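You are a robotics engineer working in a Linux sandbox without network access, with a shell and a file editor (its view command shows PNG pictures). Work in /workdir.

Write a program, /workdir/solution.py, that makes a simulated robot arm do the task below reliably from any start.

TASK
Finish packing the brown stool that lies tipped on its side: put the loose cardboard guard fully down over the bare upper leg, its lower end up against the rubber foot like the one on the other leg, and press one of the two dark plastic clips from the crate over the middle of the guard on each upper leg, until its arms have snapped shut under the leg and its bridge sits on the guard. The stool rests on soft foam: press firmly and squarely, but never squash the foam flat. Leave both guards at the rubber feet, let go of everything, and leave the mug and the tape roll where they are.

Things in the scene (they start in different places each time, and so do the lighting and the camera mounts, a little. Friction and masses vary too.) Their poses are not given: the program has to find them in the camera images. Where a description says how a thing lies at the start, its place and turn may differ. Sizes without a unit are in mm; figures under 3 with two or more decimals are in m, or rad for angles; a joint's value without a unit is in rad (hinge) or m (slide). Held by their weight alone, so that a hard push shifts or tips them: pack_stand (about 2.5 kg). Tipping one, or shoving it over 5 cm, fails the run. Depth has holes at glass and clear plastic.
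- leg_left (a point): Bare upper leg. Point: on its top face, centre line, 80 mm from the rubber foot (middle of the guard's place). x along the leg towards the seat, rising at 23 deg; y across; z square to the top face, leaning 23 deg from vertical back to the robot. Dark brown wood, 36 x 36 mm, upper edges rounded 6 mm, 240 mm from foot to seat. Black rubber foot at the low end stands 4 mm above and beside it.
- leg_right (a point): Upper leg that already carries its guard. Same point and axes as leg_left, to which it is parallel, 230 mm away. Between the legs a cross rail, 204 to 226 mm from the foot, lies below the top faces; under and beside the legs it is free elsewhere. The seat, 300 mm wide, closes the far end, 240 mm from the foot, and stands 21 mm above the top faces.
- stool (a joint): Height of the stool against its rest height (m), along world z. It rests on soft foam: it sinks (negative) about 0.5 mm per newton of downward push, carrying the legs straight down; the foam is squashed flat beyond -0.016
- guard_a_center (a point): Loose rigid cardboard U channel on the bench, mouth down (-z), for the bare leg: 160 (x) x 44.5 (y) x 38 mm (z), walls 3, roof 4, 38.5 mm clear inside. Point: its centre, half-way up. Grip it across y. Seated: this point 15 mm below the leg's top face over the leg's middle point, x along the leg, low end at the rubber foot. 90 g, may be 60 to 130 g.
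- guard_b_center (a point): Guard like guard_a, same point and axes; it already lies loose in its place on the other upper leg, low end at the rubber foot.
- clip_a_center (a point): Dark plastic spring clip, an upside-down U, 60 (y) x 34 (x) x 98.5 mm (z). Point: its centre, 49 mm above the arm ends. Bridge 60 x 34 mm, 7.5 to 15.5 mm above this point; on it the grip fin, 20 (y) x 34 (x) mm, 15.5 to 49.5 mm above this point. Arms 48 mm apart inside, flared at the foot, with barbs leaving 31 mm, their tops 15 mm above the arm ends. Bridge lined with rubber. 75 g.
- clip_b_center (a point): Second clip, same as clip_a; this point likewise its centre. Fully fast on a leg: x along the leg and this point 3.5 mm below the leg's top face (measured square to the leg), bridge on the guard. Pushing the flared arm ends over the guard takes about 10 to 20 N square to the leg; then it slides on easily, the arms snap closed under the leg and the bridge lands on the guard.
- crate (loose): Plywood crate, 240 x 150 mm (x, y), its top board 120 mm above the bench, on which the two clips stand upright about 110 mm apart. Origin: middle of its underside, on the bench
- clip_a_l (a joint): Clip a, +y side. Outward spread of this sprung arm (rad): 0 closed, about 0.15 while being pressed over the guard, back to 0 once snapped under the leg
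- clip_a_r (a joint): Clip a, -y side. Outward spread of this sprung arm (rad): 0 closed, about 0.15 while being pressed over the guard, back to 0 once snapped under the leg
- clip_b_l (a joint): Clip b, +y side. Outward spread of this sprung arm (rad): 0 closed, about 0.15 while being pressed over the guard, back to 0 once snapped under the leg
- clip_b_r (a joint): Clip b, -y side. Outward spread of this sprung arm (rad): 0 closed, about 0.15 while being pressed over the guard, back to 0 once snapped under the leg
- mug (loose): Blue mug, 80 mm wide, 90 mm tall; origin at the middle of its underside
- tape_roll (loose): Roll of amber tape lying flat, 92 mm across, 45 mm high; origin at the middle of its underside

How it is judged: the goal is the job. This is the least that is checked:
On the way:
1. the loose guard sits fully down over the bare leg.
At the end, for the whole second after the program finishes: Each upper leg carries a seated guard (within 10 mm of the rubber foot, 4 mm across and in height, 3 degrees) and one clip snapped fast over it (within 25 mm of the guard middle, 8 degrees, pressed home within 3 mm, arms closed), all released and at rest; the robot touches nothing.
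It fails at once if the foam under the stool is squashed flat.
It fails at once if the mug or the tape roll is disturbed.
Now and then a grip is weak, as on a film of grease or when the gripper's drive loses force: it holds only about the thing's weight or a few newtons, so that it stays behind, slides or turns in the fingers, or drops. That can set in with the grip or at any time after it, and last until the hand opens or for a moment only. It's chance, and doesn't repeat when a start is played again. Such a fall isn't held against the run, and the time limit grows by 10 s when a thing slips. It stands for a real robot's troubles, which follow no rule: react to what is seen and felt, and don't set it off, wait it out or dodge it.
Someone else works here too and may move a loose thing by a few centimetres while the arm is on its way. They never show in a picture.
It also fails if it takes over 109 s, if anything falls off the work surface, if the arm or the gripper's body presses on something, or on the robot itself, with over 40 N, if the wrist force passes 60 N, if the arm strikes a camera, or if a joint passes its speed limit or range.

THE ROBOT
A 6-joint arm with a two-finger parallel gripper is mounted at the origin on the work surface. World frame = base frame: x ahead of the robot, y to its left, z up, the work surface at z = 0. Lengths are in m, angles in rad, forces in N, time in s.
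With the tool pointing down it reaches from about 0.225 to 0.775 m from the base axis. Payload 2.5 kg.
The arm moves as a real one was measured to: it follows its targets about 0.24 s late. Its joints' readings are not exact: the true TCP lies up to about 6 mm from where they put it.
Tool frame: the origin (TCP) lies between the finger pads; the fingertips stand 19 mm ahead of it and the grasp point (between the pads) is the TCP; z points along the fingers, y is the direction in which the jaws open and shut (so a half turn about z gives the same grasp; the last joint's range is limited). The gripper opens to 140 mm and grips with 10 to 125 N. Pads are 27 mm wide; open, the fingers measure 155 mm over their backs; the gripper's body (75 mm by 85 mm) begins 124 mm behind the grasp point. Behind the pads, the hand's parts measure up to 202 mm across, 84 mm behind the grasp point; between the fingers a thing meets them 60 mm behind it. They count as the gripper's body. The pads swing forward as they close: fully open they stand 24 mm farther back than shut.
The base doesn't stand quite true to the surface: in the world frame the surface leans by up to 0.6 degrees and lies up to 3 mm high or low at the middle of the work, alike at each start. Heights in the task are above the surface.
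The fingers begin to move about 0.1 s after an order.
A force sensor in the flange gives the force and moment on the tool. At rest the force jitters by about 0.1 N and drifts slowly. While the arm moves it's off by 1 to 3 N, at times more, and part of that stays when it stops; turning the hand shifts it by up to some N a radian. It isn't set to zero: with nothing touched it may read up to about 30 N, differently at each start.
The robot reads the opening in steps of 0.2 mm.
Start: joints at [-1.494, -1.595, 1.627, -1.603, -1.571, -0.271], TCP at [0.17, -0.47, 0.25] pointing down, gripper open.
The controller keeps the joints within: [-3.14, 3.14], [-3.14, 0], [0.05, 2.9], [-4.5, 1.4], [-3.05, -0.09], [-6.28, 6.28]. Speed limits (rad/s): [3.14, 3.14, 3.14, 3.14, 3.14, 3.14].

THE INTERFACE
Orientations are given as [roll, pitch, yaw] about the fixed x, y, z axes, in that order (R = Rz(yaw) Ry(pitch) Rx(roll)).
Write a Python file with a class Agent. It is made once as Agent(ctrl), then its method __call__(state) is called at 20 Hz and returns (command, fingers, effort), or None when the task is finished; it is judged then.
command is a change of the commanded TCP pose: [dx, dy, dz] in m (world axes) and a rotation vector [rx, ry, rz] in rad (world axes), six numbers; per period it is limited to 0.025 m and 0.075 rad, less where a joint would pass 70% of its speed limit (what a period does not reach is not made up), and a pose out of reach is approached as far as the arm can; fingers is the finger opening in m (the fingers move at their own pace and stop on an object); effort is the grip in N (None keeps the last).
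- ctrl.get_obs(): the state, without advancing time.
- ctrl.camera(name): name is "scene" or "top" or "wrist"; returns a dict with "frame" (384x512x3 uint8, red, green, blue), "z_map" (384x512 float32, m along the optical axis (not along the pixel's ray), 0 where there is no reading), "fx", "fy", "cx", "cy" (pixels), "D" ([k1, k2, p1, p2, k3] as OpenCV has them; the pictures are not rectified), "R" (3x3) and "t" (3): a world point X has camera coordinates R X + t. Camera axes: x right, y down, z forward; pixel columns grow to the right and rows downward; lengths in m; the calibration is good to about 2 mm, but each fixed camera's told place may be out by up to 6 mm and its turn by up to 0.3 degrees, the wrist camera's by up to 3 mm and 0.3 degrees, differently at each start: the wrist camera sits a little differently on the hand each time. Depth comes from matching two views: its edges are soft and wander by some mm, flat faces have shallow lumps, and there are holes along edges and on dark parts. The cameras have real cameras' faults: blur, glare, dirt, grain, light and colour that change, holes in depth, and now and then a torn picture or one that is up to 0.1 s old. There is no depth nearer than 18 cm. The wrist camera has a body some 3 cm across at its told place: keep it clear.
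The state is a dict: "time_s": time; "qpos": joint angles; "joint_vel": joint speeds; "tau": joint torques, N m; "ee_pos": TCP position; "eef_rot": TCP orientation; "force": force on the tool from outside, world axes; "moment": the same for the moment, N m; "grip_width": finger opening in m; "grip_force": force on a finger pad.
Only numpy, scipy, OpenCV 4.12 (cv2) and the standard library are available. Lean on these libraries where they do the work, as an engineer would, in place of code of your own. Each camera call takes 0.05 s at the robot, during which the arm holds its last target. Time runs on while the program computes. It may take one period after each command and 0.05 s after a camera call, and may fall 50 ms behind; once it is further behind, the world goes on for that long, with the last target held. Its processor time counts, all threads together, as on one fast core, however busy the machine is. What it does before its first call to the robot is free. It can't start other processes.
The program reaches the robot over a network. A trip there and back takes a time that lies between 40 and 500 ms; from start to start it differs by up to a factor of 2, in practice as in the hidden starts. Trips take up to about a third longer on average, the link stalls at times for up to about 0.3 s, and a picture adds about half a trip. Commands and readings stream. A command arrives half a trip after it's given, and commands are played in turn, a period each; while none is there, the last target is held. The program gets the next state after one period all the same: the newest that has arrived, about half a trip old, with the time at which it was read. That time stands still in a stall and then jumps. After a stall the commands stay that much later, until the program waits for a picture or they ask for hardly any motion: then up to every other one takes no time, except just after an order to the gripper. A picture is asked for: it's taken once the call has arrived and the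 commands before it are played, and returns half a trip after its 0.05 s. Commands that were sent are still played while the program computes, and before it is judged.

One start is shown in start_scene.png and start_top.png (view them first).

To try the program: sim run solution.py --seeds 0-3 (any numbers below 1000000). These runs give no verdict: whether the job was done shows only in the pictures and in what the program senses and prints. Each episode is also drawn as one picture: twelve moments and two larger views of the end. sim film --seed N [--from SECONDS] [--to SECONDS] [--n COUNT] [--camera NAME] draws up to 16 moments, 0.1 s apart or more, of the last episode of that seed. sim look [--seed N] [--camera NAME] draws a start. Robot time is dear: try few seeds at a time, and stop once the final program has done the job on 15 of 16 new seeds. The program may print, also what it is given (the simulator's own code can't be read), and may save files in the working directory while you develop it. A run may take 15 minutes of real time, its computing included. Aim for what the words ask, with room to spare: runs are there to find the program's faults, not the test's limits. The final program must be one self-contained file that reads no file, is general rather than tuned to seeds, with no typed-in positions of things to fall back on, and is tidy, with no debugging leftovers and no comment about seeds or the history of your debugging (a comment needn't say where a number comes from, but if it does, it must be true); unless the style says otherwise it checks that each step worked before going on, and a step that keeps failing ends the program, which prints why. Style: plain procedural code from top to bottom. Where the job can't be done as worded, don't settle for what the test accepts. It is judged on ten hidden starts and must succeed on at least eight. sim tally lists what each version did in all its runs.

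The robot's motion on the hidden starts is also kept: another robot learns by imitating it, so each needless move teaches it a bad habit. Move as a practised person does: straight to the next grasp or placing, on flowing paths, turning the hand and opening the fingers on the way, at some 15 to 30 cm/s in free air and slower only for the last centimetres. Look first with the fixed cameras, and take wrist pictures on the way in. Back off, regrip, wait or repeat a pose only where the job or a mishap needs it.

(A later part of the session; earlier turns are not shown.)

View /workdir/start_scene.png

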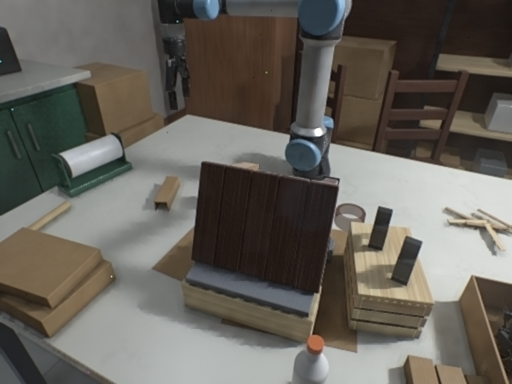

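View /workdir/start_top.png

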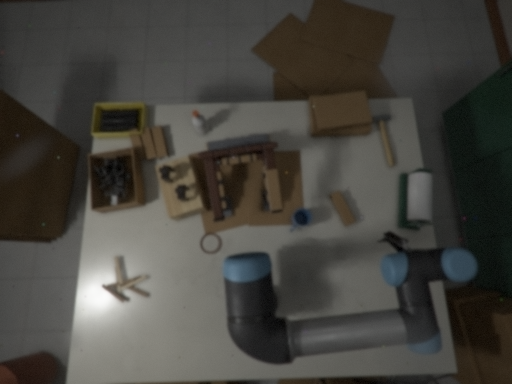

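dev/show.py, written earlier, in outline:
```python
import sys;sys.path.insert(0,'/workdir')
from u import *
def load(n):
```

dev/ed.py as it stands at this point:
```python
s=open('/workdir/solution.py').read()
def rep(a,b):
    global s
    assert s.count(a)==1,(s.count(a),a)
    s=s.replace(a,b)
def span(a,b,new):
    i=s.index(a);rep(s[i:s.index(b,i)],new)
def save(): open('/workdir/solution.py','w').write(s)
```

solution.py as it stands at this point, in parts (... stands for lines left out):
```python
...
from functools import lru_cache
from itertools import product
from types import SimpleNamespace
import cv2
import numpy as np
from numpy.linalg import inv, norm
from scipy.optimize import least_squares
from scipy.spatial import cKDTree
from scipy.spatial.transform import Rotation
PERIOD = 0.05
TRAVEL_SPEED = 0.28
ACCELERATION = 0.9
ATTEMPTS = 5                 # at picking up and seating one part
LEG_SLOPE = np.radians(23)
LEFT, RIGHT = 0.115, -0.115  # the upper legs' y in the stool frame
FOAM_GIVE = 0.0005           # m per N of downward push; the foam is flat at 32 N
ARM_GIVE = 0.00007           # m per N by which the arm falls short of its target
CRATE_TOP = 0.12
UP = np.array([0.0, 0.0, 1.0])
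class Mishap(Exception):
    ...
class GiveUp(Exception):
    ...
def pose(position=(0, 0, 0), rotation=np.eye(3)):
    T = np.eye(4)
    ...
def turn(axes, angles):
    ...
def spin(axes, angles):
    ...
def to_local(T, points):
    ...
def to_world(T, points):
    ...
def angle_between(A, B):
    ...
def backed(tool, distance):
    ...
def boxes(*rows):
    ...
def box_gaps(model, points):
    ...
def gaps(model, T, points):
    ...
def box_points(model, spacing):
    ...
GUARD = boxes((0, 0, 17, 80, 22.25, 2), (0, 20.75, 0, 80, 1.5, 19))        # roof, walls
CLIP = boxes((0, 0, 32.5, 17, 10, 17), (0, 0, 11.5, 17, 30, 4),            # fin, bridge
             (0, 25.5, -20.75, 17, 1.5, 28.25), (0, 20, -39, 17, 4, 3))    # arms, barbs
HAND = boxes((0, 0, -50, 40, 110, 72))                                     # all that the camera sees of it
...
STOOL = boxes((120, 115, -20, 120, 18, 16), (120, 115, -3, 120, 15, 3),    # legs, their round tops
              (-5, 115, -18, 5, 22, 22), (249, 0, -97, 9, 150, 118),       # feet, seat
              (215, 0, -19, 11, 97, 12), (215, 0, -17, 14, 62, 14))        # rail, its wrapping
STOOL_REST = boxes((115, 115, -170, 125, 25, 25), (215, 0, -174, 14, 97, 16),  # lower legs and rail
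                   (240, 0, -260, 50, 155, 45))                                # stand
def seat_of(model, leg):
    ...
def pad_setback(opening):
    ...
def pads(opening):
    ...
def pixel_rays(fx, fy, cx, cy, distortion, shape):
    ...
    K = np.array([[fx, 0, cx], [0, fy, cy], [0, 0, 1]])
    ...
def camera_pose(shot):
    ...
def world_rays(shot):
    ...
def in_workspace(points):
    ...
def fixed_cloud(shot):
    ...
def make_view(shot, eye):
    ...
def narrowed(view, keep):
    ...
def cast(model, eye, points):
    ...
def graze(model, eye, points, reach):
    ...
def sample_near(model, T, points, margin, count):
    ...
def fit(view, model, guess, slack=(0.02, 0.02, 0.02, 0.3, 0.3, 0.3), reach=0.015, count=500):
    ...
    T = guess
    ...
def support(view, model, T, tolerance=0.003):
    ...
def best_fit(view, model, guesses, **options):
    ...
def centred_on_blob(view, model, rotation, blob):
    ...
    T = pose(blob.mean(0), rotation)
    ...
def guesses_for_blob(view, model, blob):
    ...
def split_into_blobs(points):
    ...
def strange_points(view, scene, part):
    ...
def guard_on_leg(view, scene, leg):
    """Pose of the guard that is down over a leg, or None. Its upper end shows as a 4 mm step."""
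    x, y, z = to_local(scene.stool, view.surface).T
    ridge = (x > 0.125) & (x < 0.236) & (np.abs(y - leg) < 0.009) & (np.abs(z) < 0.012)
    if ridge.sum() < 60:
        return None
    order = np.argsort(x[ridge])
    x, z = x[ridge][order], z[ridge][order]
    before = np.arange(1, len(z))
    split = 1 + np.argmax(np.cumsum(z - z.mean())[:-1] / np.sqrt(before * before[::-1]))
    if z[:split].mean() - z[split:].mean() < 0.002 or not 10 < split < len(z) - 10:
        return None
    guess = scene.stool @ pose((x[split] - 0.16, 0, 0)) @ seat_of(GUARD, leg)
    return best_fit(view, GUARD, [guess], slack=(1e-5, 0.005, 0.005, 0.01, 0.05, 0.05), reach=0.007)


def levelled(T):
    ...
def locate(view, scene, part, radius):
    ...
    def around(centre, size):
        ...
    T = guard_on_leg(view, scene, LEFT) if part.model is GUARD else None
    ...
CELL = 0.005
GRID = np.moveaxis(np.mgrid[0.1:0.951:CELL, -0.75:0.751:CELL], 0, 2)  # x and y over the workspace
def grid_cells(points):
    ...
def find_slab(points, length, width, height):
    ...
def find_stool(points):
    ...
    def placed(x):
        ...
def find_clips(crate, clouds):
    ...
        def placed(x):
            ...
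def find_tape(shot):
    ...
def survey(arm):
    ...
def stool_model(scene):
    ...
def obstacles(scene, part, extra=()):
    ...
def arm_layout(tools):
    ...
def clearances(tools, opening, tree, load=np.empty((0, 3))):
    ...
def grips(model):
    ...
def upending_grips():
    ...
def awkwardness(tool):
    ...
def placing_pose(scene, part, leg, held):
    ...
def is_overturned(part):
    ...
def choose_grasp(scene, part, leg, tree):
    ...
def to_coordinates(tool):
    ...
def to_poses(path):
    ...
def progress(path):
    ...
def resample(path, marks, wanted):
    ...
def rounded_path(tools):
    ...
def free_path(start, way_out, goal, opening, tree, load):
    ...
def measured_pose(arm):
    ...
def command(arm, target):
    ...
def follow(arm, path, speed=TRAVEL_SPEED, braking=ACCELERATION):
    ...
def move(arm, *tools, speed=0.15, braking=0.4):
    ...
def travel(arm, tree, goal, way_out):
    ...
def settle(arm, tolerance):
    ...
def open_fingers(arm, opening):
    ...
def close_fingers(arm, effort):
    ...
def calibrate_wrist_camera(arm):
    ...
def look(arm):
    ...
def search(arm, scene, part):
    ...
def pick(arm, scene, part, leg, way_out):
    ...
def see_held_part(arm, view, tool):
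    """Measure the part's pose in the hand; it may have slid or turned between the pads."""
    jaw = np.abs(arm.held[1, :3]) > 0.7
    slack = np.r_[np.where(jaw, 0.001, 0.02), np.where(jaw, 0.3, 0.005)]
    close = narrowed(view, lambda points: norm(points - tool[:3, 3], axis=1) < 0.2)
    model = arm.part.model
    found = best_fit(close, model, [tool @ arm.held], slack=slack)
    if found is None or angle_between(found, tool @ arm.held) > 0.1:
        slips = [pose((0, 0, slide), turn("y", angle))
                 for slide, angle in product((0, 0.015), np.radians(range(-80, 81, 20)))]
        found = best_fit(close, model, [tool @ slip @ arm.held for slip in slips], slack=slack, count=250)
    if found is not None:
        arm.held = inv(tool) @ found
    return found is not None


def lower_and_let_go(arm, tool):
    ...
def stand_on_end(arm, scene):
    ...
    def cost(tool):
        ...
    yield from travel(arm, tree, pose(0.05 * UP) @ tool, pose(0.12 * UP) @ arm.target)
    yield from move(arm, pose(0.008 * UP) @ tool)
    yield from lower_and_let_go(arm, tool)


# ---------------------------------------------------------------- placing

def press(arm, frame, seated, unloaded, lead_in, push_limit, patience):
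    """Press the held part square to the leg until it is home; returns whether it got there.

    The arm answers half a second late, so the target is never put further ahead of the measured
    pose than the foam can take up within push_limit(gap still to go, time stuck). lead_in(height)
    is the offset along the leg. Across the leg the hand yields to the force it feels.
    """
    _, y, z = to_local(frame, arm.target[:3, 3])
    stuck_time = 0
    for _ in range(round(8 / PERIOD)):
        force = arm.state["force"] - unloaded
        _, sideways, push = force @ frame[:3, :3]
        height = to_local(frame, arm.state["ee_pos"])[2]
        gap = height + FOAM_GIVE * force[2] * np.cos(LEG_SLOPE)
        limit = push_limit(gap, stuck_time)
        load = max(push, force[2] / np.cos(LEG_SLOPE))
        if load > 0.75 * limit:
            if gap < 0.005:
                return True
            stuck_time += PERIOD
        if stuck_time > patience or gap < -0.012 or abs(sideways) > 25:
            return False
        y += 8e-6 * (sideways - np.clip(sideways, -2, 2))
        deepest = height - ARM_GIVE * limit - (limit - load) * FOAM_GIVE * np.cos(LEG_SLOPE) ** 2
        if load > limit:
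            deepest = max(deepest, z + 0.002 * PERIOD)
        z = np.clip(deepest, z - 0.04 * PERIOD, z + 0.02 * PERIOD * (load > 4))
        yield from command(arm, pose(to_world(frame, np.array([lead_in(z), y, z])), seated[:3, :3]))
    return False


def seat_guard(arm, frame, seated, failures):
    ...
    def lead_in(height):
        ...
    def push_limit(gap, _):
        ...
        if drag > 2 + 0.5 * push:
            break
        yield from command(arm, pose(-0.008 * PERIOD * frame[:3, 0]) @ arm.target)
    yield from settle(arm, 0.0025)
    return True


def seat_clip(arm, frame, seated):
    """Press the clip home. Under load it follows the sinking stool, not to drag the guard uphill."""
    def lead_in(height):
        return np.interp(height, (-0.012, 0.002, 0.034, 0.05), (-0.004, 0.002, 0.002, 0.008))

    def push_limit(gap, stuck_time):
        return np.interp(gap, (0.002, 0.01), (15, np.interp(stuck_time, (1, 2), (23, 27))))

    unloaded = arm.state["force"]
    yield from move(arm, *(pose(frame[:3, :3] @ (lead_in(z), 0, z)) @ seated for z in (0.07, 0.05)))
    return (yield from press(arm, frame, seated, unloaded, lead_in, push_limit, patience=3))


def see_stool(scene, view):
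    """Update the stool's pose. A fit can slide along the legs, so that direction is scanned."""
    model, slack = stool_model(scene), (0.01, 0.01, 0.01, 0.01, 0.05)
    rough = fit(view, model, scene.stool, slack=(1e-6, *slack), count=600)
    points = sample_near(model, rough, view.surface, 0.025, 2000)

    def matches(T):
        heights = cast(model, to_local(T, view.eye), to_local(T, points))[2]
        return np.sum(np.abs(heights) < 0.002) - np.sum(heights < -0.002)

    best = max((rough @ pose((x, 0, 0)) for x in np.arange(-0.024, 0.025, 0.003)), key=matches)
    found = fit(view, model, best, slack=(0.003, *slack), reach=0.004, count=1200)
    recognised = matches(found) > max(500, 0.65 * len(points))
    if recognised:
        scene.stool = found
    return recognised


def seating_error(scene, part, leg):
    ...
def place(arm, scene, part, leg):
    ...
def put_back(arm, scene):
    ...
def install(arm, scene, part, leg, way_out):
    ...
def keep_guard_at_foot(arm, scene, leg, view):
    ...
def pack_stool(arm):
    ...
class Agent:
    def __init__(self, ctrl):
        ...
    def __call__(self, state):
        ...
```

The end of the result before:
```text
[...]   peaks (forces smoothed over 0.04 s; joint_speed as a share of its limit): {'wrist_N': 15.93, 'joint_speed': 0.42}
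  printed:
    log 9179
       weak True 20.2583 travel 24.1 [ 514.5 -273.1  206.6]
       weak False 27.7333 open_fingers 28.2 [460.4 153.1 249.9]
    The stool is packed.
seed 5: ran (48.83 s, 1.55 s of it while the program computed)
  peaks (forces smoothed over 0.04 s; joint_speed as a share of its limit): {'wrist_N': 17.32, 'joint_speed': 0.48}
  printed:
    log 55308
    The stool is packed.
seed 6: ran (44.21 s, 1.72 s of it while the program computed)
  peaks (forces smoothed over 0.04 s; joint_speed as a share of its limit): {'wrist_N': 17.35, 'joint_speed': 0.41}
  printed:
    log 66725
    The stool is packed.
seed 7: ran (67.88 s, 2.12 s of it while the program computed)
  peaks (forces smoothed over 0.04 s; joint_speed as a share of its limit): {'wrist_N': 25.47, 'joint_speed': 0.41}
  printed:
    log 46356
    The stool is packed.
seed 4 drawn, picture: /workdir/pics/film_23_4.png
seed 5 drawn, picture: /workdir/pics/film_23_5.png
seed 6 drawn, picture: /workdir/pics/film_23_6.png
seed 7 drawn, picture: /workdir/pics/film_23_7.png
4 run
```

```bash
cd /workdir/dev; cat > sm.py <<'E'
from show import *
import itertools
for n in sys.argv[1:]:
    L=load(n);print('==',n);E=[e for e in L if e[0]=='st']
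    G=[(k,list(g)) for k,g in itertools.groupby(E,lambda e:e[3])]
    print(' '.join('%s@%.1f'%(k[:6],g[0][1]['time_s']) for k,g in G if k!='settle'))
    pk=None
    for e in L:
        if e[0]=='pic':f0=e[3]['force']
        if e[0]=='st' and e[3]=='press':
            f=e[1]['force']-f0
            if pk is None or f[2]>pk[2]:pk=f
        if e[0]=='say':
            if e[2].startswith('press'):print('  %.1f'%e[1],e[2],pk.round(1));pk=None
            if e[2].startswith(('seating','see_held','guard_on_leg [')) or 'False' in e[2] or e[2].startswith('locate None'):print('  %.1f'%e[1],' '.join(e[2].replace('array','').split()))
E
python3 sm.py 48115 51925 14808 9179 55308 66725 46356; python3 show.py 46356 p
```

View /workdir/dev/a.png

```text
== 48115
travel@0.0 move@4.0 close_@5.7 travel@6.3 move@10.1 press@11.3 seat_g@13.9 open_f@14.6 travel@15.1 move@17.4 close_@19.1 travel@19.7 move@22.6 press@23.7 open_f@27.7 move@28.3 travel@30.4 move@33.9 close_@35.5 travel@36.1 move@38.5 press@39.6 open_f@45.0 move@45.6 move@47.5 @49.0
  10.5 see_held_part (True, ([ -0. , -0.1, 8.2, 180. , -0.8, -180. ])) cpu 0.02
  13.9 press -> True [-3.9  0.7  3. ]
  15.6 guard_on_leg [ 78.5 114.8 -15.3 0.1 -0.2 0.2] cpu 0.03
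  15.6 seating_error (None, ([-1.5, -0.2, -0.3, 0.1, -0.2, 0.2])) cpu 0.00
  23.0 see_held_part (True, ([ -0.2, 0.2, 36.2, -179.9, 1.7, -0. ])) cpu 0.02
  27.7 press -> True [-6.4 -0.1 14.8]
  28.9 seating_error (None, ([ 1.1, -0.2, -0.2, -0.4, 0.2, -0.2])) cpu 0.00
  30.8 guard_on_leg [ 80.2 -114.9 -15. 0. -0. -0.1] cpu 0.03
  38.9 see_held_part (True, ([ -0.3, 0.3, 36.2, -180. , 0.8, -0. ])) cpu 0.02
  45.0 press -> True [-10.5   1.6  23. ]
  46.1 seating_error (None, ([ 0.9, 0.3, -0.3, -0.8, -0.2, -0.8])) cpu 0.00
  47.9 guard_on_leg [ 80.1 115. -15.1 -0.1 -0.1 0.3] cpu 0.02
== 51925
travel@0.0 move@4.9 close_@6.3 travel@6.8 move@8.9 press@10.0 seat_g@12.1 open_f@12.7 travel@13.2 move@16.1 close_@17.5 travel@18.0 move@20.8 press@21.8 open_f@26.6 move@27.1 travel@28.8 move@32.0 close_@33.4 travel@33.9 move@36.2 press@37.2 open_f@42.3 move@42.9 @44.0
  9.2 see_held_part (True, ([ 0. , -0. , 8.8, 180. , 0.5, 0. ])) cpu 0.01
  12.1 press -> True [-3.6 -1.1  4. ]
  13.4 guard_on_leg [ 79. 115.1 -15.7 0.1 -0.1 0.1] cpu 0.03
  13.4 seating_error (None, ([-1. , 0.1, -0.7, 0.1, -0.1, 0.1])) cpu 0.00
  21.1 see_held_part (True, ([ -0.5, 0.1, 36.6, 180. , -0.7, -180. ])) cpu 0.02
  26.6 press -> True [-10.5   0.2  21. ]
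  27.5 seating_error (None, ([ 0.8, 0. , -0.8, 0.7, -0.3, 179.7])) cpu 0.00
  29.0 guard_on_leg [ 81.7 114.9 -15. -0. -0.1 -0. ] cpu 0.03
  36.5 see_held_part (True, ([ 0. , 0.3, 36.7, -180. , -0.3, -0. ])) cpu 0.01
  42.3 press -> True [-6.9 -0.1 23.2]
  43.1 seating_error (None, ([ 0.1, -0.1, -0.7, -0.5, 0.6, -1. ])) cpu 0.00
  43.1 guard_on_leg [ 80.5 -114.5 -15.5 -0. -0.1 -0. ] cpu 0.03
== 14808
travel@0.0 move@3.7 close_@5.3 travel@5.8 move@9.4 press@10.6 seat_g@13.2 open_f@13.9 travel@14.3 move@16.4 close_@18.0 travel@18.5 move@21.0 press@22.0 open_f@27.0 move@27.5 travel@29.3 move@32.3 close_@33.9 travel@34.4 travel@36.4 move@38.1 press@39.1 travel@43.3 move@44.5 press@45.5 open_f@51.6 move@52.2 @53.5
  9.8 see_held_part (True, ([ -0. , 0.2, 8.4, 180. , 0.6, 0.1])) cpu 0.01
  13.2 press -> True [-3.1  0.1  3.9]
  14.7 guard_on_leg [ 78.8 115.4 -15.8 0.1 -0.2 -0.1] cpu 0.03
  14.7 seating_error (None, ([-1.2, 0.4, -0.8, 0.1, -0.2, -0.1])) cpu 0.00
  21.3 see_held_part (True, ([ -0.4, 0.6, 36.4, -180. , -1.1, -180. ])) cpu 0.01
  27.0 press -> True [-5.8  0.2 21.5]
  27.9 seating_error (None, ([ 0.6, -0. , -0.7, 0.3, -0.1, 179.6])) cpu 0.00
  29.7 guard_on_leg [ 80.6 -114.9 -15.1 0.1 -0.2 -0.1] cpu 0.02
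  36.7 see_held_part (True, ([ -8.5, 0.3, 38.6, -180. , -8.9, -0. ])) cpu 0.19
  38.4 see_held_part (True, ([ -10.6, 0.4, 39.3, -180. , -10.8, 0. ])) cpu 0.01
  43.3 press -> False [-10.4   1.1  23.1]
  43.3 press -> False
  44.8 see_held_part (True, ([-10.5, 0.4, 39.3, 180. , -10.4, 0. ])) cpu 0.01
  51.6 press -> True [-10.7   1.5  21.9]
  52.5 seating_error (None, ([ 0.5, 0.2, -0.7, -0.4, -0.1, 0.4])) cpu 0.00
  52.5 guard_on_leg [ 77.9 116.1 -15.5 0.1 -0.1 0.2] cpu 0.03
== 9179
travel@0.0 move@5.8 close_@7.3 travel@7.8 move@10.4 press@11.5 seat_g@13.9 open_f@14.6 travel@15.0 move@18.1 close_@19.6 travel@20.1 move@23.1 press@24.1 open_f@27.7 travel@28.2 move@31.7 close_@33.2 travel@33.7 move@36.5 press@37.5 open_f@41.2 move@41.7 @42.9
  10.7 see_held_part (True, ([ 0.3, 0.2, 8.3, 180. , 0.1, 0.1])) cpu 0.02
  13.9 press -> True [-3.3  0.7  4.2]
  15.3 guard_on_leg [ 79. 115.4 -15.4 0.1 -0.2 0.1] cpu 0.02
  15.3 seating_error (None, ([-1. , 0.4, -0.4, 0.1, -0.2, 0.1])) cpu 0.00
  23.4 see_held_part (True, ([ 0.5, 0.1, 36.2, -180. , -0.1, 0. ])) cpu 0.02
  27.7 press -> True [-7.   1.6 14.5]
  28.5 seating_error (None, ([ 1. , -0.3, -0.4, -0.2, 0.3, -0.4])) cpu 0.00
  28.5 guard_on_leg [ 80. 116.1 -15.4 0. -0.1 0.2] cpu 0.02
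  36.8 see_held_part (True, ([ 0.2, 0.4, 36.4, 180. , -0.4, 0. ])) cpu 0.02
  41.2 press -> True [-7.8  2.  14.4]
  42.0 seating_error (None, ([ 0.7, -0.1, -0.6, -0.2, 0.2, -0.1])) cpu 0.00
  42.0 guard_on_leg [ 79.7 -114.5 -15.5 0. -0.1 -0. ] cpu 0.03
== 55308
travel@0.0 move@4.6 close_@6.3 travel@6.8 move@10.5 press@11.7 seat_g@14.5 open_f@15.2 travel@15.7 move@18.3 close_@20.0 travel@20.6 move@23.7 press@24.9 open_f@29.1 travel@29.8 move@33.3 close_@35.0 travel@35.6 move@38.2 press@39.4 open_f@43.4 move@44.0 move@45.9 @47.3
  10.9 see_held_part (True, ([ 0.3, 0.1, 8.5, 180. , -0.7, 0. ])) cpu 0.01
  14.5 press -> True [-3.5  0.4  4. ]
  16.2 guard_on_leg [ 79. 115.3 -15.4 0. -0. 0.1] cpu 0.03
  16.2 seating_error (None, ([-1. , 0.3, -0.4, 0. , -0. , 0.1])) cpu 0.00
  24.1 see_held_part (True, ([ -0.1, -0.1, 36.7, -180. , 0.9, 0. ])) cpu 0.02
  29.1 press -> True [-7.2  1.5 21. ]
  30.1 seating_error (None, ([ 0.8, -0.4, -1. , -0.2, 0.1, -0.2])) cpu 0.00
  30.1 guard_on_leg [ 80.7 -114.7 -15.8 0.1 -0.1 -0. ] cpu 0.03
  38.6 see_held_part (True, ([ -0.2, -0.2, 36.5, 180. , -1.2, 180. ])) cpu 0.02
  43.4 press -> True [-4.1  1.3 14.7]
  44.4 seating_error (None, ([ -0. , -0.2, -0.8, 0.3, -0.1, 179.7])) cpu 0.00
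  46.3 guard_on_leg [ 81. 114.1 -15. -0. -0.1 0. ] cpu 0.03
== 66725
travel@0.0 move@3.7 close_@5.1 travel@5.6 move@9.5 press@10.5 seat_g@12.9 open_f@13.5 travel@13.9 move@16.1 close_@17.6 travel@18.1 move@21.0 press@21.9 open_f@25.1 move@25.6 travel@27.3 move@30.5 close_@32.0 travel@32.5 move@34.9 press@35.9 open_f@39.4 move@39.9 move@41.5 @42.8
  9.7 see_held_part (True, ([ 0.5, 0. , 8.2, 180. , -0.3, 0. ])) cpu 0.02
  12.9 press -> True [-4.8  0.8  3.3]
  14.2 guard_on_leg [ 79.5 115.3 -15.5 0. -0.2 0.1] cpu 0.03
  14.2 seating_error (None, ([-0.5, 0.3, -0.5, 0. , -0.2, 0.1])) cpu 0.00
  21.2 see_held_part (True, ([ -0.1, 0.3, 36.4, 180. , -1.5, -180. ])) cpu 0.01
  25.1 press -> True [-7.3  1.1 16.8]
  25.9 seating_error (None, ([ 0.8, -0.1, -0.6, 0.7, -0.7, -179.6])) cpu 0.00
  27.6 guard_on_leg [ 80.6 -115.4 -15.1 0.1 -0.1 -0.2] cpu 0.02
  35.2 see_held_part (True, ([ 0. , 0.3, 36.3, 180. , -1.3, -180. ])) cpu 0.02
  39.4 press -> True [-7.4 -0.3 15.8]
  40.1 seating_error (None, ([ 0.9, 0.2, -0.6, 0.2, -0.1, 179.6])) cpu 0.00
  41.7 guard_on_leg [ 80.4 115.2 -15. 0. -0.1 0.3] cpu 0.02
== 46356
travel@0.0 move@5.2 close_@6.8 travel@7.3 move@10.0 press@11.2 seat_g@14.0 open_f@14.7 travel@15.2 move@18.5 close_@20.1 travel@20.6 move@23.8 press@24.9 travel@29.2 move@30.3 press@31.4 travel@35.6 move@36.8 press@37.9 open_f@44.1 move@44.7 travel@46.5 move@50.2 close_@51.8 travel@52.4 move@55.2 press@56.3 open_f@62.6 move@63.2 move@65.0 @66.3
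  10.4 see_held_part (True, ([ 0.1, -0.1, 8.4, 180. , -0.6, -180. ])) cpu 0.01
  14.0 press -> True [-3.  -0.5  3.8]
  15.6 guard_on_leg [ 80. 114.9 -15.3 0. -0.1 -0.1] cpu 0.03
  15.6 seating_error (None, ([ 0. , -0.1, -0.3, 0. , -0.1, -0.1])) cpu 0.00
  24.2 see_held_part (True, ([ -0.1, 0.5, 36.4, -180. , 0.8, -0. ])) cpu 0.02
  29.2 press -> False [-10.3   1.8  23.9]
  29.2 press -> False
  30.7 see_held_part (True, ([ -0.1, 0.7, 36.4, -180. , 0.8, 0. ])) cpu 0.01
  35.6 press -> False [-11.2  -0.9  24. ]
  35.6 press -> False
  37.1 see_held_part (True, ([ -0.1, 0.8, 36.4, -179.9, 1.1, 0. ])) cpu 0.02
  44.1 press -> True [-8.6  0.1 24.1]
  45.0 seating_error (None, ([ 0.8, 0.6, -0.5, -0.6, 0.3, -0.9])) cpu 0.00
  46.8 guard_on_leg [ 80.6 114.7 -15.1 0. -0.1 0.3] cpu 0.03
  55.6 see_held_part (True, ([ -0.2, 0.4, 36.4, 180. , -1.2, 180. ])) cpu 0.02
  62.6 press -> True [-11.4   1.3  23.5]
  63.5 seating_error (None, ([ 1.2, -0.3, -0.6, 0.7, -0.3, 179.8])) cpu 0.00
  65.3 guard_on_leg [ 80.4 -114.7 -15.1 0. -0.1 -0.1] cpu 0.02
```

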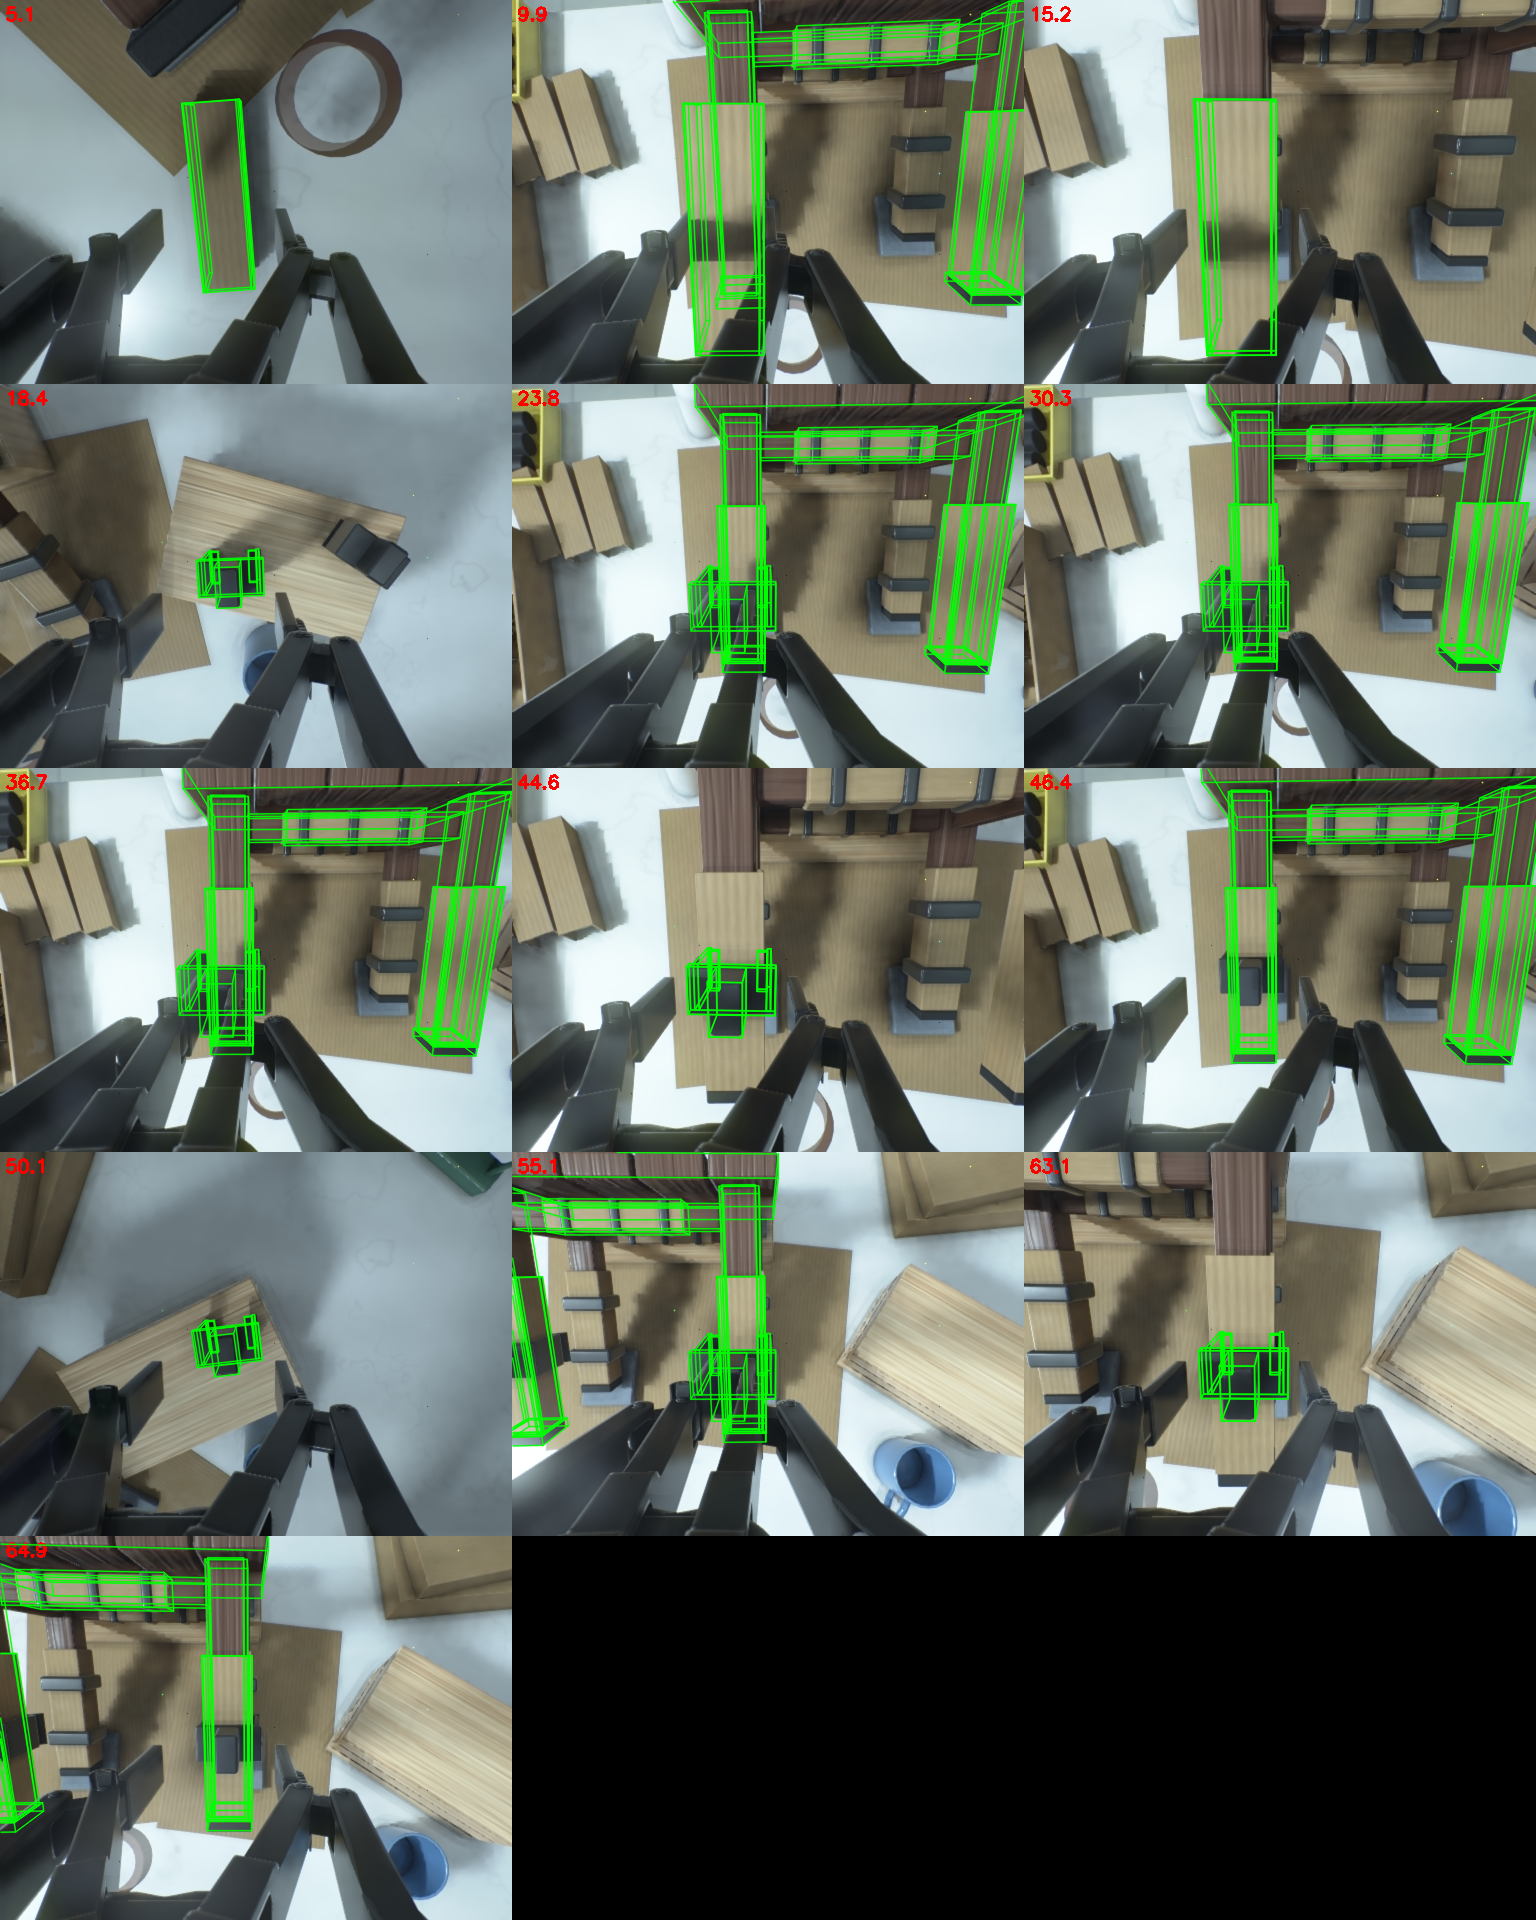

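```bash
cd /workdir/dev; python3 show.py 46356 f 37.9 42.6 | cut -c1-120; python3 show.py 9179 f 24 26 | cut -c1-120
```

```text
   37.97 press [ 88.8 115.8  82.9] [ 90.1 115.8 105. ] [0.1 0.4 1.4] Fz 1.3 w 17.2 g 78
   38.04 press [ 88.8 115.8  82.9] [ 89.5 115.8  98.4] [-0.  -0.5  1.6] Fz 1.4 w 17.2 g 78
   38.15 press [ 88.  115.8  80.9] [ 89.  115.8  90.8] [0.4 1.3 1. ] Fz 1.1 w 17.2 g 78
   38.26 press [ 86.5 115.8  76.9] [ 88.8 115.8  86.4] [ 0.4  1.4 -0.2] Fz -0.1 w 17.2 g 78
   38.38 press [ 85.4 115.8  73.8] [ 88.8 115.8  84.3] [-0.2  0.7  2.1] Fz 1.8 w 17.2 g 78
   38.41 press [ 85.3 115.8  73.6] [ 88.8 115.8  84. ] [0.  0.3 2.4] Fz 2.2 w 17.2 g 78
   38.57 press [ 85.  115.8  72.7] [ 88.5 115.8  82.4] [0.2 0.1 3.9] Fz 3.6 w 17.2 g 79
   38.67 press [ 84.9 115.8  72.4] [ 87.9 115.9  80.1] [1.9 0.6 7.8] Fz 7.9 w 17.2 g 79
   38.77 press [ 84.6 115.8  71.6] [ 87.1 115.9  77.8] [ 1.5  0.2 11.7] Fz 11.3 w 17.2 g 79
   38.86 press [ 84.4 115.8  71.2] [ 86.6 116.   76.3] [ 0.6  0.8 14.6] Fz 13.6 w 17.2 g 80
   38.97 press [ 84.  115.8  70.1] [ 86.2 116.   75.1] [-0.4  0.5 14.9] Fz 13.5 w 17.2 g 80
   39.06 press [ 84.  115.8  70. ] [ 86.  116.1  74.5] [ 0.7  1.  16. ] Fz 15.0 w 17.2 g 80
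   39.16 press [ 83.9 115.8  69.9] [ 85.8 116.1  73.8] [ 0.9  1.  17.1] Fz 16.1 w 17.2 g 80
   39.26 press [ 84.  115.8  70.1] [ 85.6 116.1  73.2] [ 0.9  0.4 19. ] Fz 17.8 w 17.2 g 80
   39.33 press [ 83.9 115.8  69.7] [ 85.5 116.1  72.8] [-0.1  0.8 19.5] Fz 17.8 w 17.2 g 80
   39.46 press [ 83.8 115.8  69.6] [ 85.3 116.1  72.3] [ 0.3  0.7 20.5] Fz 18.9 w 17.2 g 81
   39.55 press [ 83.8 115.8  69.7] [ 85.2 116.2  72.1] [-0.1  0.8 21.1] Fz 19.3 w 17.2 g 81
   39.67 press [ 83.9 115.8  69.8] [ 85.2 116.2  71.9] [-0.2  0.7 21.7] Fz 19.8 w 17.2 g 81
   39.77 press [ 83.9 115.8  69.7] [ 85.1 116.2  71.8] [-0.1  0.3 22. ] Fz 20.1 w 17.2 g 81
   39.87 press [ 83.9 115.8  69.7] [ 85.1 116.2  71.7] [-0.5  0.5 22.3] Fz 20.2 w 17.2 g 81
   39.97 press [ 83.9 115.8  70. ] [ 85.  116.2  71.6] [-0.3  0.6 23. ] Fz 21.0 w 17.2 g 81
   40.06 press [ 83.9 115.8  69.9] [ 85.  116.2  71.6] [-0.2  0.6 22.7] Fz 20.8 w 17.2 g 81
   40.15 press [ 83.8 115.8  69.7] [ 85.  116.2  71.6] [-0.2  0.7 22.4] Fz 20.4 w 17.2 g 81
   40.27 press [ 83.8 115.8  69.5] [ 85.  116.2  71.6] [-0.2  0.7 22.4] Fz 20.4 w 17.2 g 81
   40.37 press [ 83.7 115.8  69.3] [ 85.1 116.2  71.7] [-0.3  1.  22.3] Fz 20.3 w 17.2 g 81
   40.44 press [ 83.5 115.8  68.9] [ 85.1 116.2  71.7] [-0.3  0.6 21.9] Fz 19.9 w 17.2 g 81
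   40.58 press [ 83.5 115.8  68.9] [ 85.1 116.2  71.6] [-0.4  0.6 22.4] Fz 20.4 w 17.2 g 81
   40.67 press [ 83.4 115.8  68.5] [ 85.  116.2  71.5] [-0.4  0.4 22.3] Fz 20.3 w 17.2 g 81
   40.77 press [ 83.3 115.8  68.3] [ 84.9 116.2  71.4] [-0.1  0.5 22.6] Fz 20.7 w 17.2 g 81
   40.85 press [ 83.2 115.8  68.1] [ 84.9 116.2  71.2] [-0.2  0.3 22.9] Fz 20.9 w 17.2 g 81
   40.95 press [ 83.2 115.8  67.9] [ 84.8 116.2  71. ] [-0.7  0.6 23.3] Fz 21.0 w 17.2 g 81
   41.07 press [ 83.  115.8  67.5] [ 84.8 116.3  70.8] [-0.8  0.2 23.4] Fz 21.1 w 17.2 g 81
   41.13 press [ 83.1 115.8  67.7] [ 84.7 116.3  70.7] [-0.6 -0.2 24.5] Fz 22.2 w 17.2 g 81
   41.27 press [ 83.1 115.8  67.8] [ 84.6 116.3  70.4] [-0.7  0.1 25.4] Fz 23.0 w 17.2 g 81
   41.37 press [ 83.1 115.8  67.8] [ 84.5 116.3  70.2] [-1.  -0.1 25.8] Fz 23.3 w 17.2 g 81
   41.48 press [ 83.1 115.8  67.6] [ 84.5 116.2  69.9] [ 1.8 -0.7 25.5] Fz 24.1 w 17.4 g 81
   41.57 press [ 82.8 115.8  64.7] [ 84.7 115.9  69.6] [ 2.5 -0.8 19. ] Fz 18.4 w 17.2 g 80
   41.67 press [ 82.8 115.8  64. ] [ 84.6 115.8  69.5] [ 2.5  0.1 17.6] Fz 17.2 w 17.2 g 80
   41.77 press [ 82.8 115.8  64.2] [ 84.6 115.8  69.5] [ 2.6 -0.3 18. ] Fz 17.6 w 17.2 g 80
   41.87 press [ 82.8 115.8  64.4] [ 84.6 115.8  69.2] [ 2.4 -0.4 19. ] Fz 18.4 w 17.2 g 80
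   41.96 press [ 82.8 115.8  62.2] [ 83.6 115.8  67.4] [0.5 0.3 1.2] Fz 1.3 w 17.2 g 79
   42.07 press [ 82.8 115.8  58.2] [ 82.9 115.8  65.4] [ 0.2 -0.4  0.3] Fz 0.4 w 17.2 g 79
   42.17 press [ 82.8 115.8  54.2] [ 82.7 115.8  64.7] [ 0.1 -0.4  1.6] Fz 1.5 w 17.2 g 79
   42.26 press [ 82.8 115.8  52. ] [ 82.7 115.8  64.4] [-0. -0.  2.] Fz 1.9 w 17.2 g 79
   42.33 press [ 82.8 115.8  51.4] [ 82.8 115.8  63.9] [-0.3 -0.8  2.1] Fz 1.8 w 17.2 g 79
   42.47 press [ 82.8 115.8  48.3] [ 82.8 115.8  61. ] [0.3 0.6 1.5] Fz 1.5 w 17.2 g 79
   42.57 press [ 82.8 115.8  45.4] [ 82.8 115.8  57.8] [0.3 0.3 2.1] Fz 2.1 w 17.2 g 79
   24.18 press [ 87.4 115.1  82.7] [ 89.5 115.2 108. ] [ 1.1  1.2 -0.3] Fz 0.1 w 19.3 g 21
   24.30 press [ 87.4 115.1  82.7] [ 88.3 115.1  96.9] [ 0.4  0.6 -1.2] Fz -0.9 w 19.3 g 21
   24.40 press [ 86.7 115.1  80.7] [ 87.8 115.1  90.2] [ 1.2  0.5 -1.3] Fz -0.8 w 19.3 g 21
   24.49 press [ 85.2 115.1  76.7] [ 87.6 115.1  86.6] [ 0.3  0.7 -2.2] Fz -1.9 w 19.3 g 21
   24.59 press [ 83.9 115.1  73.2] [ 87.4 115.1  84.4] [0.5 1.  0.1] Fz 0.3 w 19.3 g 22
   24.71 press [ 83.7 115.1  72.7] [ 87.4 115.1  83.1] [0.5 1.4 2. ] Fz 2.0 w 19.3 g 22
   24.79 press [ 83.2 115.1  71.4] [ 87.  115.1  81.5] [1.3 0.7 2.3] Fz 2.6 w 19.3 g 22
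   24.91 press [ 82.4 115.1  69.2] [ 85.9 115.1  78.4] [-0.1  0.3  5.1] Fz 4.7 w 19.3 g 25
   24.98 press [ 82.3 115.1  69.1] [ 85.4 115.2  76.6] [0.3 0.4 8.9] Fz 8.3 w 19.3 g 27
   25.10 press [ 82.  115.1  68.1] [ 84.8 115.2  74.7] [ 0.8  0.5 11. ] Fz 10.4 w 19.4 g 22
   25.21 press [ 81.9 115.1  67.9] [ 84.3 115.2  73. ] [ 0.7  1.1 14.4] Fz 13.5 w 19.6 g 22
   25.31 press [ 81.4 115.1  66.1] [ 83.8 115.3  71.8] [ 0.1  0.1 13.3] Fz 12.3 w 19.6 g 21
   25.40 press [ 81.4 115.1  66.1] [ 83.6 115.3  70.8] [ 1.1  0.8 15.2] Fz 14.4 w 19.6 g 22
   25.51 press [ 81.4 115.1  63.7] [ 82.5 115.2  69.3] [ 0.5  0.4 -0.7] Fz -0.5 w 19.6 g 13
   25.60 press [ 81.4 115.1  59.7] [ 82.1 115.1  68.2] [0.8 1.1 0.5] Fz 0.8 w 19.6 g 13
   25.70 press [ 81.4 115.1  56.3] [ 81.7 115.1  67.3] [1.6 1.4 0. ] Fz 0.7 w 19.3 g 21
   25.78 press [ 81.4 115.1  55.8] [ 81.6 115.1  66.7] [0.9 1.2 0.9] Fz 1.2 w 19.3 g 21
   25.91 press [ 81.4 115.1  53.5] [ 81.5 115.1  64.3] [1.  1.4 0.9] Fz 1.2 w 19.3 g 21
   25.98 press [ 81.4 115.1  51.2] [ 81.5 115.1  62.1] [0.4 1.4 0.8] Fz 0.9 w 19.3 g 21
```

```bash
cd /workdir/dev; python3 - <<'E'
from ed import *
span('def seat_clip','def see_stool','''def seat_clip(arm, frame, seated):
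    """Press the clip home, never moving it uphill against the sinking stool: that drags the guard."""
    def lead_in(height):
        return np.interp(height, (-0.012, 0.002, 0.034, 0.05), (0, 0.006, 0.006, 0.013))

    def push_limit(gap, stuck_time):
        return np.interp(gap, (0.002, 0.01), (15, np.interp(stuck_time, (0.7, 1.5), (23, 27))))

    unloaded = arm.state["force"]
    yield from move(arm, *(pose(frame[:3, :3] @ (lead_in(z), 0, z)) @ seated for z in (0.07, 0.05)))
    return (yield from press(arm, frame, seated, unloaded, lead_in, push_limit, patience=3, max_slide=0.015))


''')
rep('push_limit, patience):','push_limit, patience, max_slide=0):')
rep('    stuck_time = 0\n','    stuck_time = slide = 0\n')
rep('''        yield from command(arm, pose(to_world(frame, np.array([lead_in(z), y, z])), seated[:3, :3]))''','''        if load > 12 and gap > 0.02:
            slide = min(slide + 0.007 * PERIOD, max_slide)
        yield from command(arm, pose(to_world(frame, np.array([lead_in(z) - slide, y, z])), seated[:3, :3]))''')
rep('''is the offset along the leg. Across the leg the hand yields to the force it feels.''','''is the offset along the leg. A part that binds is also slid towards the foot, which breaks the
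    friction. Across the leg the hand yields to the force it feels.''')
rep('''    x, y, z = to_local(scene.stool, view.surface).T
''','''    view = narrowed(view, lambda points: to_local(scene.stool, points)[:, 2] < 0.009)  # no clips
    x, y, z = to_local(scene.stool, view.surface).T
''')
rep('np.where(jaw, 0.001, 0.02)','np.where(jaw, 0.0002, 0.02)')
save()
E
cd ..; sim run dev/wrap.py --seeds 7 & sim run dev/wrap.py --seeds 2; wait; cd dev; python3 sm.py 46356 14808; python3 show.py 46356 f 23 29 | cut -c1-120
```

```text
seed 2: ran (42.2 s, 1.43 s of it while the program computed)
  peaks (forces smoothed over 0.04 s; joint_speed as a share of its limit): {'wrist_N': 17.39, 'joint_speed': 0.28}; upsets: ['guard_a was moved 19 mm at 2.9 s']
  printed:
    log 14808
    The stool is packed.
seed 2 drawn, picture: /workdir/pics/film_25_2.png
1 run
seed 7: ran (47.48 s, 1.43 s of it while the program computed)
  peaks (forces smoothed over 0.04 s; joint_speed as a share of its limit): {'wrist_N': 18.73, 'joint_speed': 0.41}
  printed:
    log 46356
    The stool is packed.
seed 7 drawn, picture: /workdir/pics/film_24_7.png
1 run
== 46356
travel@0.0 move@5.2 close_@6.8 travel@7.3 move@10.0 press@11.2 seat_g@14.1 open_f@14.8 travel@15.3 move@18.6 close_@20.2 travel@20.7 move@23.9 press@25.0 open_f@29.2 travel@29.8 move@33.6 close_@35.2 travel@35.8 move@38.6 press@39.7 open_f@44.0 move@44.6 @46.0
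  10.4 see_held_part (True, ([ 0.1, -0. , 8.3, -180. , -0.6, -180. ])) cpu 0.01
  14.1 press -> True [-3.3 -0.2  3.8]
  15.7 guard_on_leg [ 80. 114.9 -15.2 -0. -0.2 -0.1] cpu 0.03
  15.7 seating_error (None, ([ 0. , -0.1, -0.2, -0. , -0.2, -0.1])) cpu 0.00
  24.3 see_held_part (True, ([ -0. , 0.1, 36.4, -180. , 0.7, 0. ])) cpu 0.02
  29.2 press -> True [-6.9 -0.9 21.3]
  30.2 seating_error (None, ([-0. , -0.1, -0.3, -0.2, 0.2, -0.4])) cpu 0.00
  30.2 guard_on_leg [ 78.8 115.9 -15.2 0. 0. 0.2] cpu 0.02
  39.0 see_held_part (True, ([ -0.1, 0. , 36.4, 180. , -1. , -180. ])) cpu 0.01
  44.0 press -> True [-4.9  0.1 18.5]
  45.0 seating_error (None, ([ -1.1, -0.5, -0.4, 0.1, -0.3, -179.7])) cpu 0.00
  45.0 guard_on_leg [ 80.4 -114.1 -15.4 0. -0.1 -0.1] cpu 0.02
== 14808
travel@0.0 move@3.7 close_@5.3 travel@5.8 move@9.4 press@10.7 seat_g@13.2 open_f@13.9 travel@14.3 move@16.4 close_@18.0 travel@18.5 move@21.0 press@22.0 open_f@26.1 travel@26.6 move@29.5 close_@31.1 travel@31.7 move@33.6 press@34.7 open_f@38.9 move@39.4 @40.7
  9.8 see_held_part (True, ([ 0.1, 0.1, 8.5, -180. , 0.6, 0.1])) cpu 0.02
  13.2 press -> True [-3.2  0.1  4. ]
  14.7 guard_on_leg [ 78.6 115.2 -15.4 0.1 -0.2 0.1] cpu 0.03
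  14.7 seating_error (None, ([-1.4, 0.2, -0.4, 0.1, -0.2, 0.1])) cpu 0.00
  21.3 see_held_part (True, ([ -0.4, 0.1, 36.3, -180. , -0.9, -180. ])) cpu 0.02
  26.1 press -> True [-5.1  0.6 18. ]
  27.1 seating_error (None, ([ -1. , -0.6, -0.7, 0.3, -0.3, 179.3])) cpu 0.00
  27.1 guard_on_leg [ 80.4 -114.1 -15.5 0. -0.1 -0. ] cpu 0.03
  34.0 see_held_part (True, ([ -0.5, 0. , 36.4, 180. , 0.6, 0. ])) cpu 0.02
  38.9 press -> True [-7.4  3.6 23.6]
  39.8 seating_error (None, ([ 0.1, -0. , -0.7, -0.3, 0.1, -1. ])) cpu 0.00
  39.8 guard_on_leg [ 78.5 115.6 -15.6 0.1 -0.1 0.2] cpu 0.03
   25.09 press [ 93.5 115.1  82.9] [ 93.  115.3 109.6] [ 0.5 -0.3  0.1] Fz 0.3 w 17.2 g 78
   25.19 press [ 93.5 115.1  82.9] [ 93.3 115.2 100.5] [-0.7  0.1 -0.6] Fz -0.8 w 17.2 g 78
   25.32 press [ 92.6 115.1  80.9] [ 93.3 115.1  91.3] [ 1.   0.3 -0.1] Fz 0.3 w 17.2 g 78
   25.40 press [ 90.9 115.1  76.9] [ 93.4 115.1  87.5] [ 1.2 -0.5 -0. ] Fz 0.5 w 17.2 g 78
   25.50 press [ 89.7 115.1  74.2] [ 93.4 115.1  85. ] [ 0.4 -0.1  1.2] Fz 1.3 w 17.2 g 78
   25.61 press [ 89.4 115.1  73.7] [ 93.4 115.1  83.8] [ 0.8 -0.8  2.5] Fz 2.6 w 17.2 g 78
   25.70 press [ 89.2 115.1  73.2] [ 93.2 115.2  82.7] [ 1.1 -0.1  4. ] Fz 4.1 w 17.2 g 79
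   25.81 press [ 88.6 115.1  71.7] [ 92.4 115.2  80.3] [0.4 0.2 6.5] Fz 6.1 w 17.2 g 79
   25.91 press [ 88.4 115.1  71.2] [ 91.5 115.3  78. ] [ 0.5  0.2 10.6] Fz 9.9 w 17.2 g 79
   25.99 press [ 87.8 115.1  70.8] [ 91.  115.3  76.7] [-0.2  0.3 12.9] Fz 11.7 w 17.2 g 80
   26.11 press [ 87.  115.1  70.4] [ 90.6 115.3  75.5] [ 0.9 -0.4 14.6] Fz 13.7 w 17.2 g 80
   26.20 press [ 86.2 115.1  70.2] [ 90.2 115.4  74.6] [ 0.3  0.4 16.3] Fz 15.1 w 17.2 g 80
   26.30 press [ 85.4 115.1  69.9] [ 89.9 115.4  73.8] [-0.3  0.1 17.5] Fz 16.0 w 17.2 g 80
   26.41 press [ 84.7 115.1  70. ] [ 89.5 115.5  73.2] [ 0.9  0.5 19. ] Fz 17.7 w 17.2 g 80
   26.50 press [ 83.8 115.1  69.7] [ 89.1 115.4  72.8] [ 3.  -0.1 18.2] Fz 17.9 w 17.2 g 80
   26.61 press [ 83.1 115.1  69.5] [ 88.5 115.4  72.4] [ 4.3  0.1 18.3] Fz 18.5 w 17.2 g 80
   26.71 press [ 82.3 115.1  68.4] [ 87.6 115.4  71.9] [3.  0.  7.7] Fz 8.2 w 17.2 g 79
   26.79 press [ 81.6 115.1  64.4] [ 85.8 115.1  70.5] [ 1.3 -0.1  0.3] Fz 0.8 w 17.2 g 79
   26.90 press [ 81.6 115.1  60.4] [ 84.9 115.1  70. ] [ 2.9 -0.6 -0.4] Fz 0.8 w 17.2 g 78
   27.01 press [ 81.6 115.1  58.5] [ 84.1 115.1  69.8] [ 2.3 -0.  -0.2] Fz 0.7 w 17.2 g 78
   27.11 press [ 81.6 115.1  58.5] [ 83.4 115.1  69.3] [1.1 0.2 1.3] Fz 1.6 w 17.2 g 79
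   27.21 press [ 81.6 115.1  56.6] [ 82.6 115.1  67.2] [ 1.5 -0.9  1.1] Fz 1.6 w 17.2 g 79
   27.27 press [ 81.6 115.1  54.6] [ 82.2 115.1  65.5] [ 0.9 -1.1  0.6] Fz 0.9 w 17.2 g 79
   27.41 press [ 81.6 115.1  50.6] [ 81.8 115.1  61.5] [ 0.4 -0.3  0.8] Fz 0.9 w 17.2 g 79
   27.50 press [ 81.6 115.1  49. ] [ 81.7 115.1  60. ] [-0.   0.7  0.9] Fz 0.8 w 17.2 g 79
   27.61 press [ 81.6 115.1  47.9] [ 81.6 115.1  58.4] [0.6 0.  1.7] Fz 1.8 w 17.2 g 79
   27.71 press [ 81.6 115.1  46. ] [ 81.6 115.1  56.6] [ 1.  -0.6  1.3] Fz 1.6 w 17.2 g 79
   27.81 press [ 81.6 115.1  43.6] [ 81.6 115.1  54. ] [ 0.7 -0.1  1.9] Fz 2.0 w 17.2 g 79
   27.86 press [ 81.6 115.1  42.2] [ 81.6 115.1  52.8] [ 0.9 -0.2  1.4] Fz 1.6 w 17.2 g 79
   28.01 press [ 81.6 115.1  38.8] [ 81.6 115.1  49.7] [ 1.  -0.3  0.6] Fz 0.9 w 17.2 g 79
   28.11 press [ 81.6 115.1  37.4] [ 81.6 115.1  47.9] [0.1 0.  2. ] Fz 1.8 w 17.2 g 79
   28.19 press [ 81.6 115.1  35.7] [ 81.6 115.1  46.2] [-0.3 -0.4  2. ] Fz 1.8 w 17.2 g 79
   28.28 press [ 81.1 115.1  33.8] [ 81.6 115.1  44.4] [0.8 0.7 1.4] Fz 1.6 w 17.2 g 79
   28.41 press [ 80.  115.1  31.3] [ 81.6 115.1  41.6] [0.3 0.1 1.5] Fz 1.5 w 17.2 g 79
   28.49 press [ 79.7 115.1  30.6] [ 81.6 115.1  39.9] [0.7 0.6 2.2] Fz 2.3 w 17.2 g 79
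   28.61 press [ 79.1 115.1  29. ] [ 81.6 115.1  37.7] [0.3 1.5 0.4] Fz 0.5 w 17.2 g 79
   28.71 press [ 78.6 115.1  27.9] [ 81.3 115.2  35.7] [ 0.1  0.2 -0.1] Fz -0.1 w 17.2 g 79
   28.81 press [ 77.7 115.1  25.9] [ 80.7 115.1  33.6] [ 0.3  1.  -0.8] Fz -0.6 w 17.2 g 78
   28.91 press [ 78.  115.1  26.5] [ 80.2 115.1  32.1] [-1.6 -0.2  4.1] Fz 3.1 w 17.2 g 79
```

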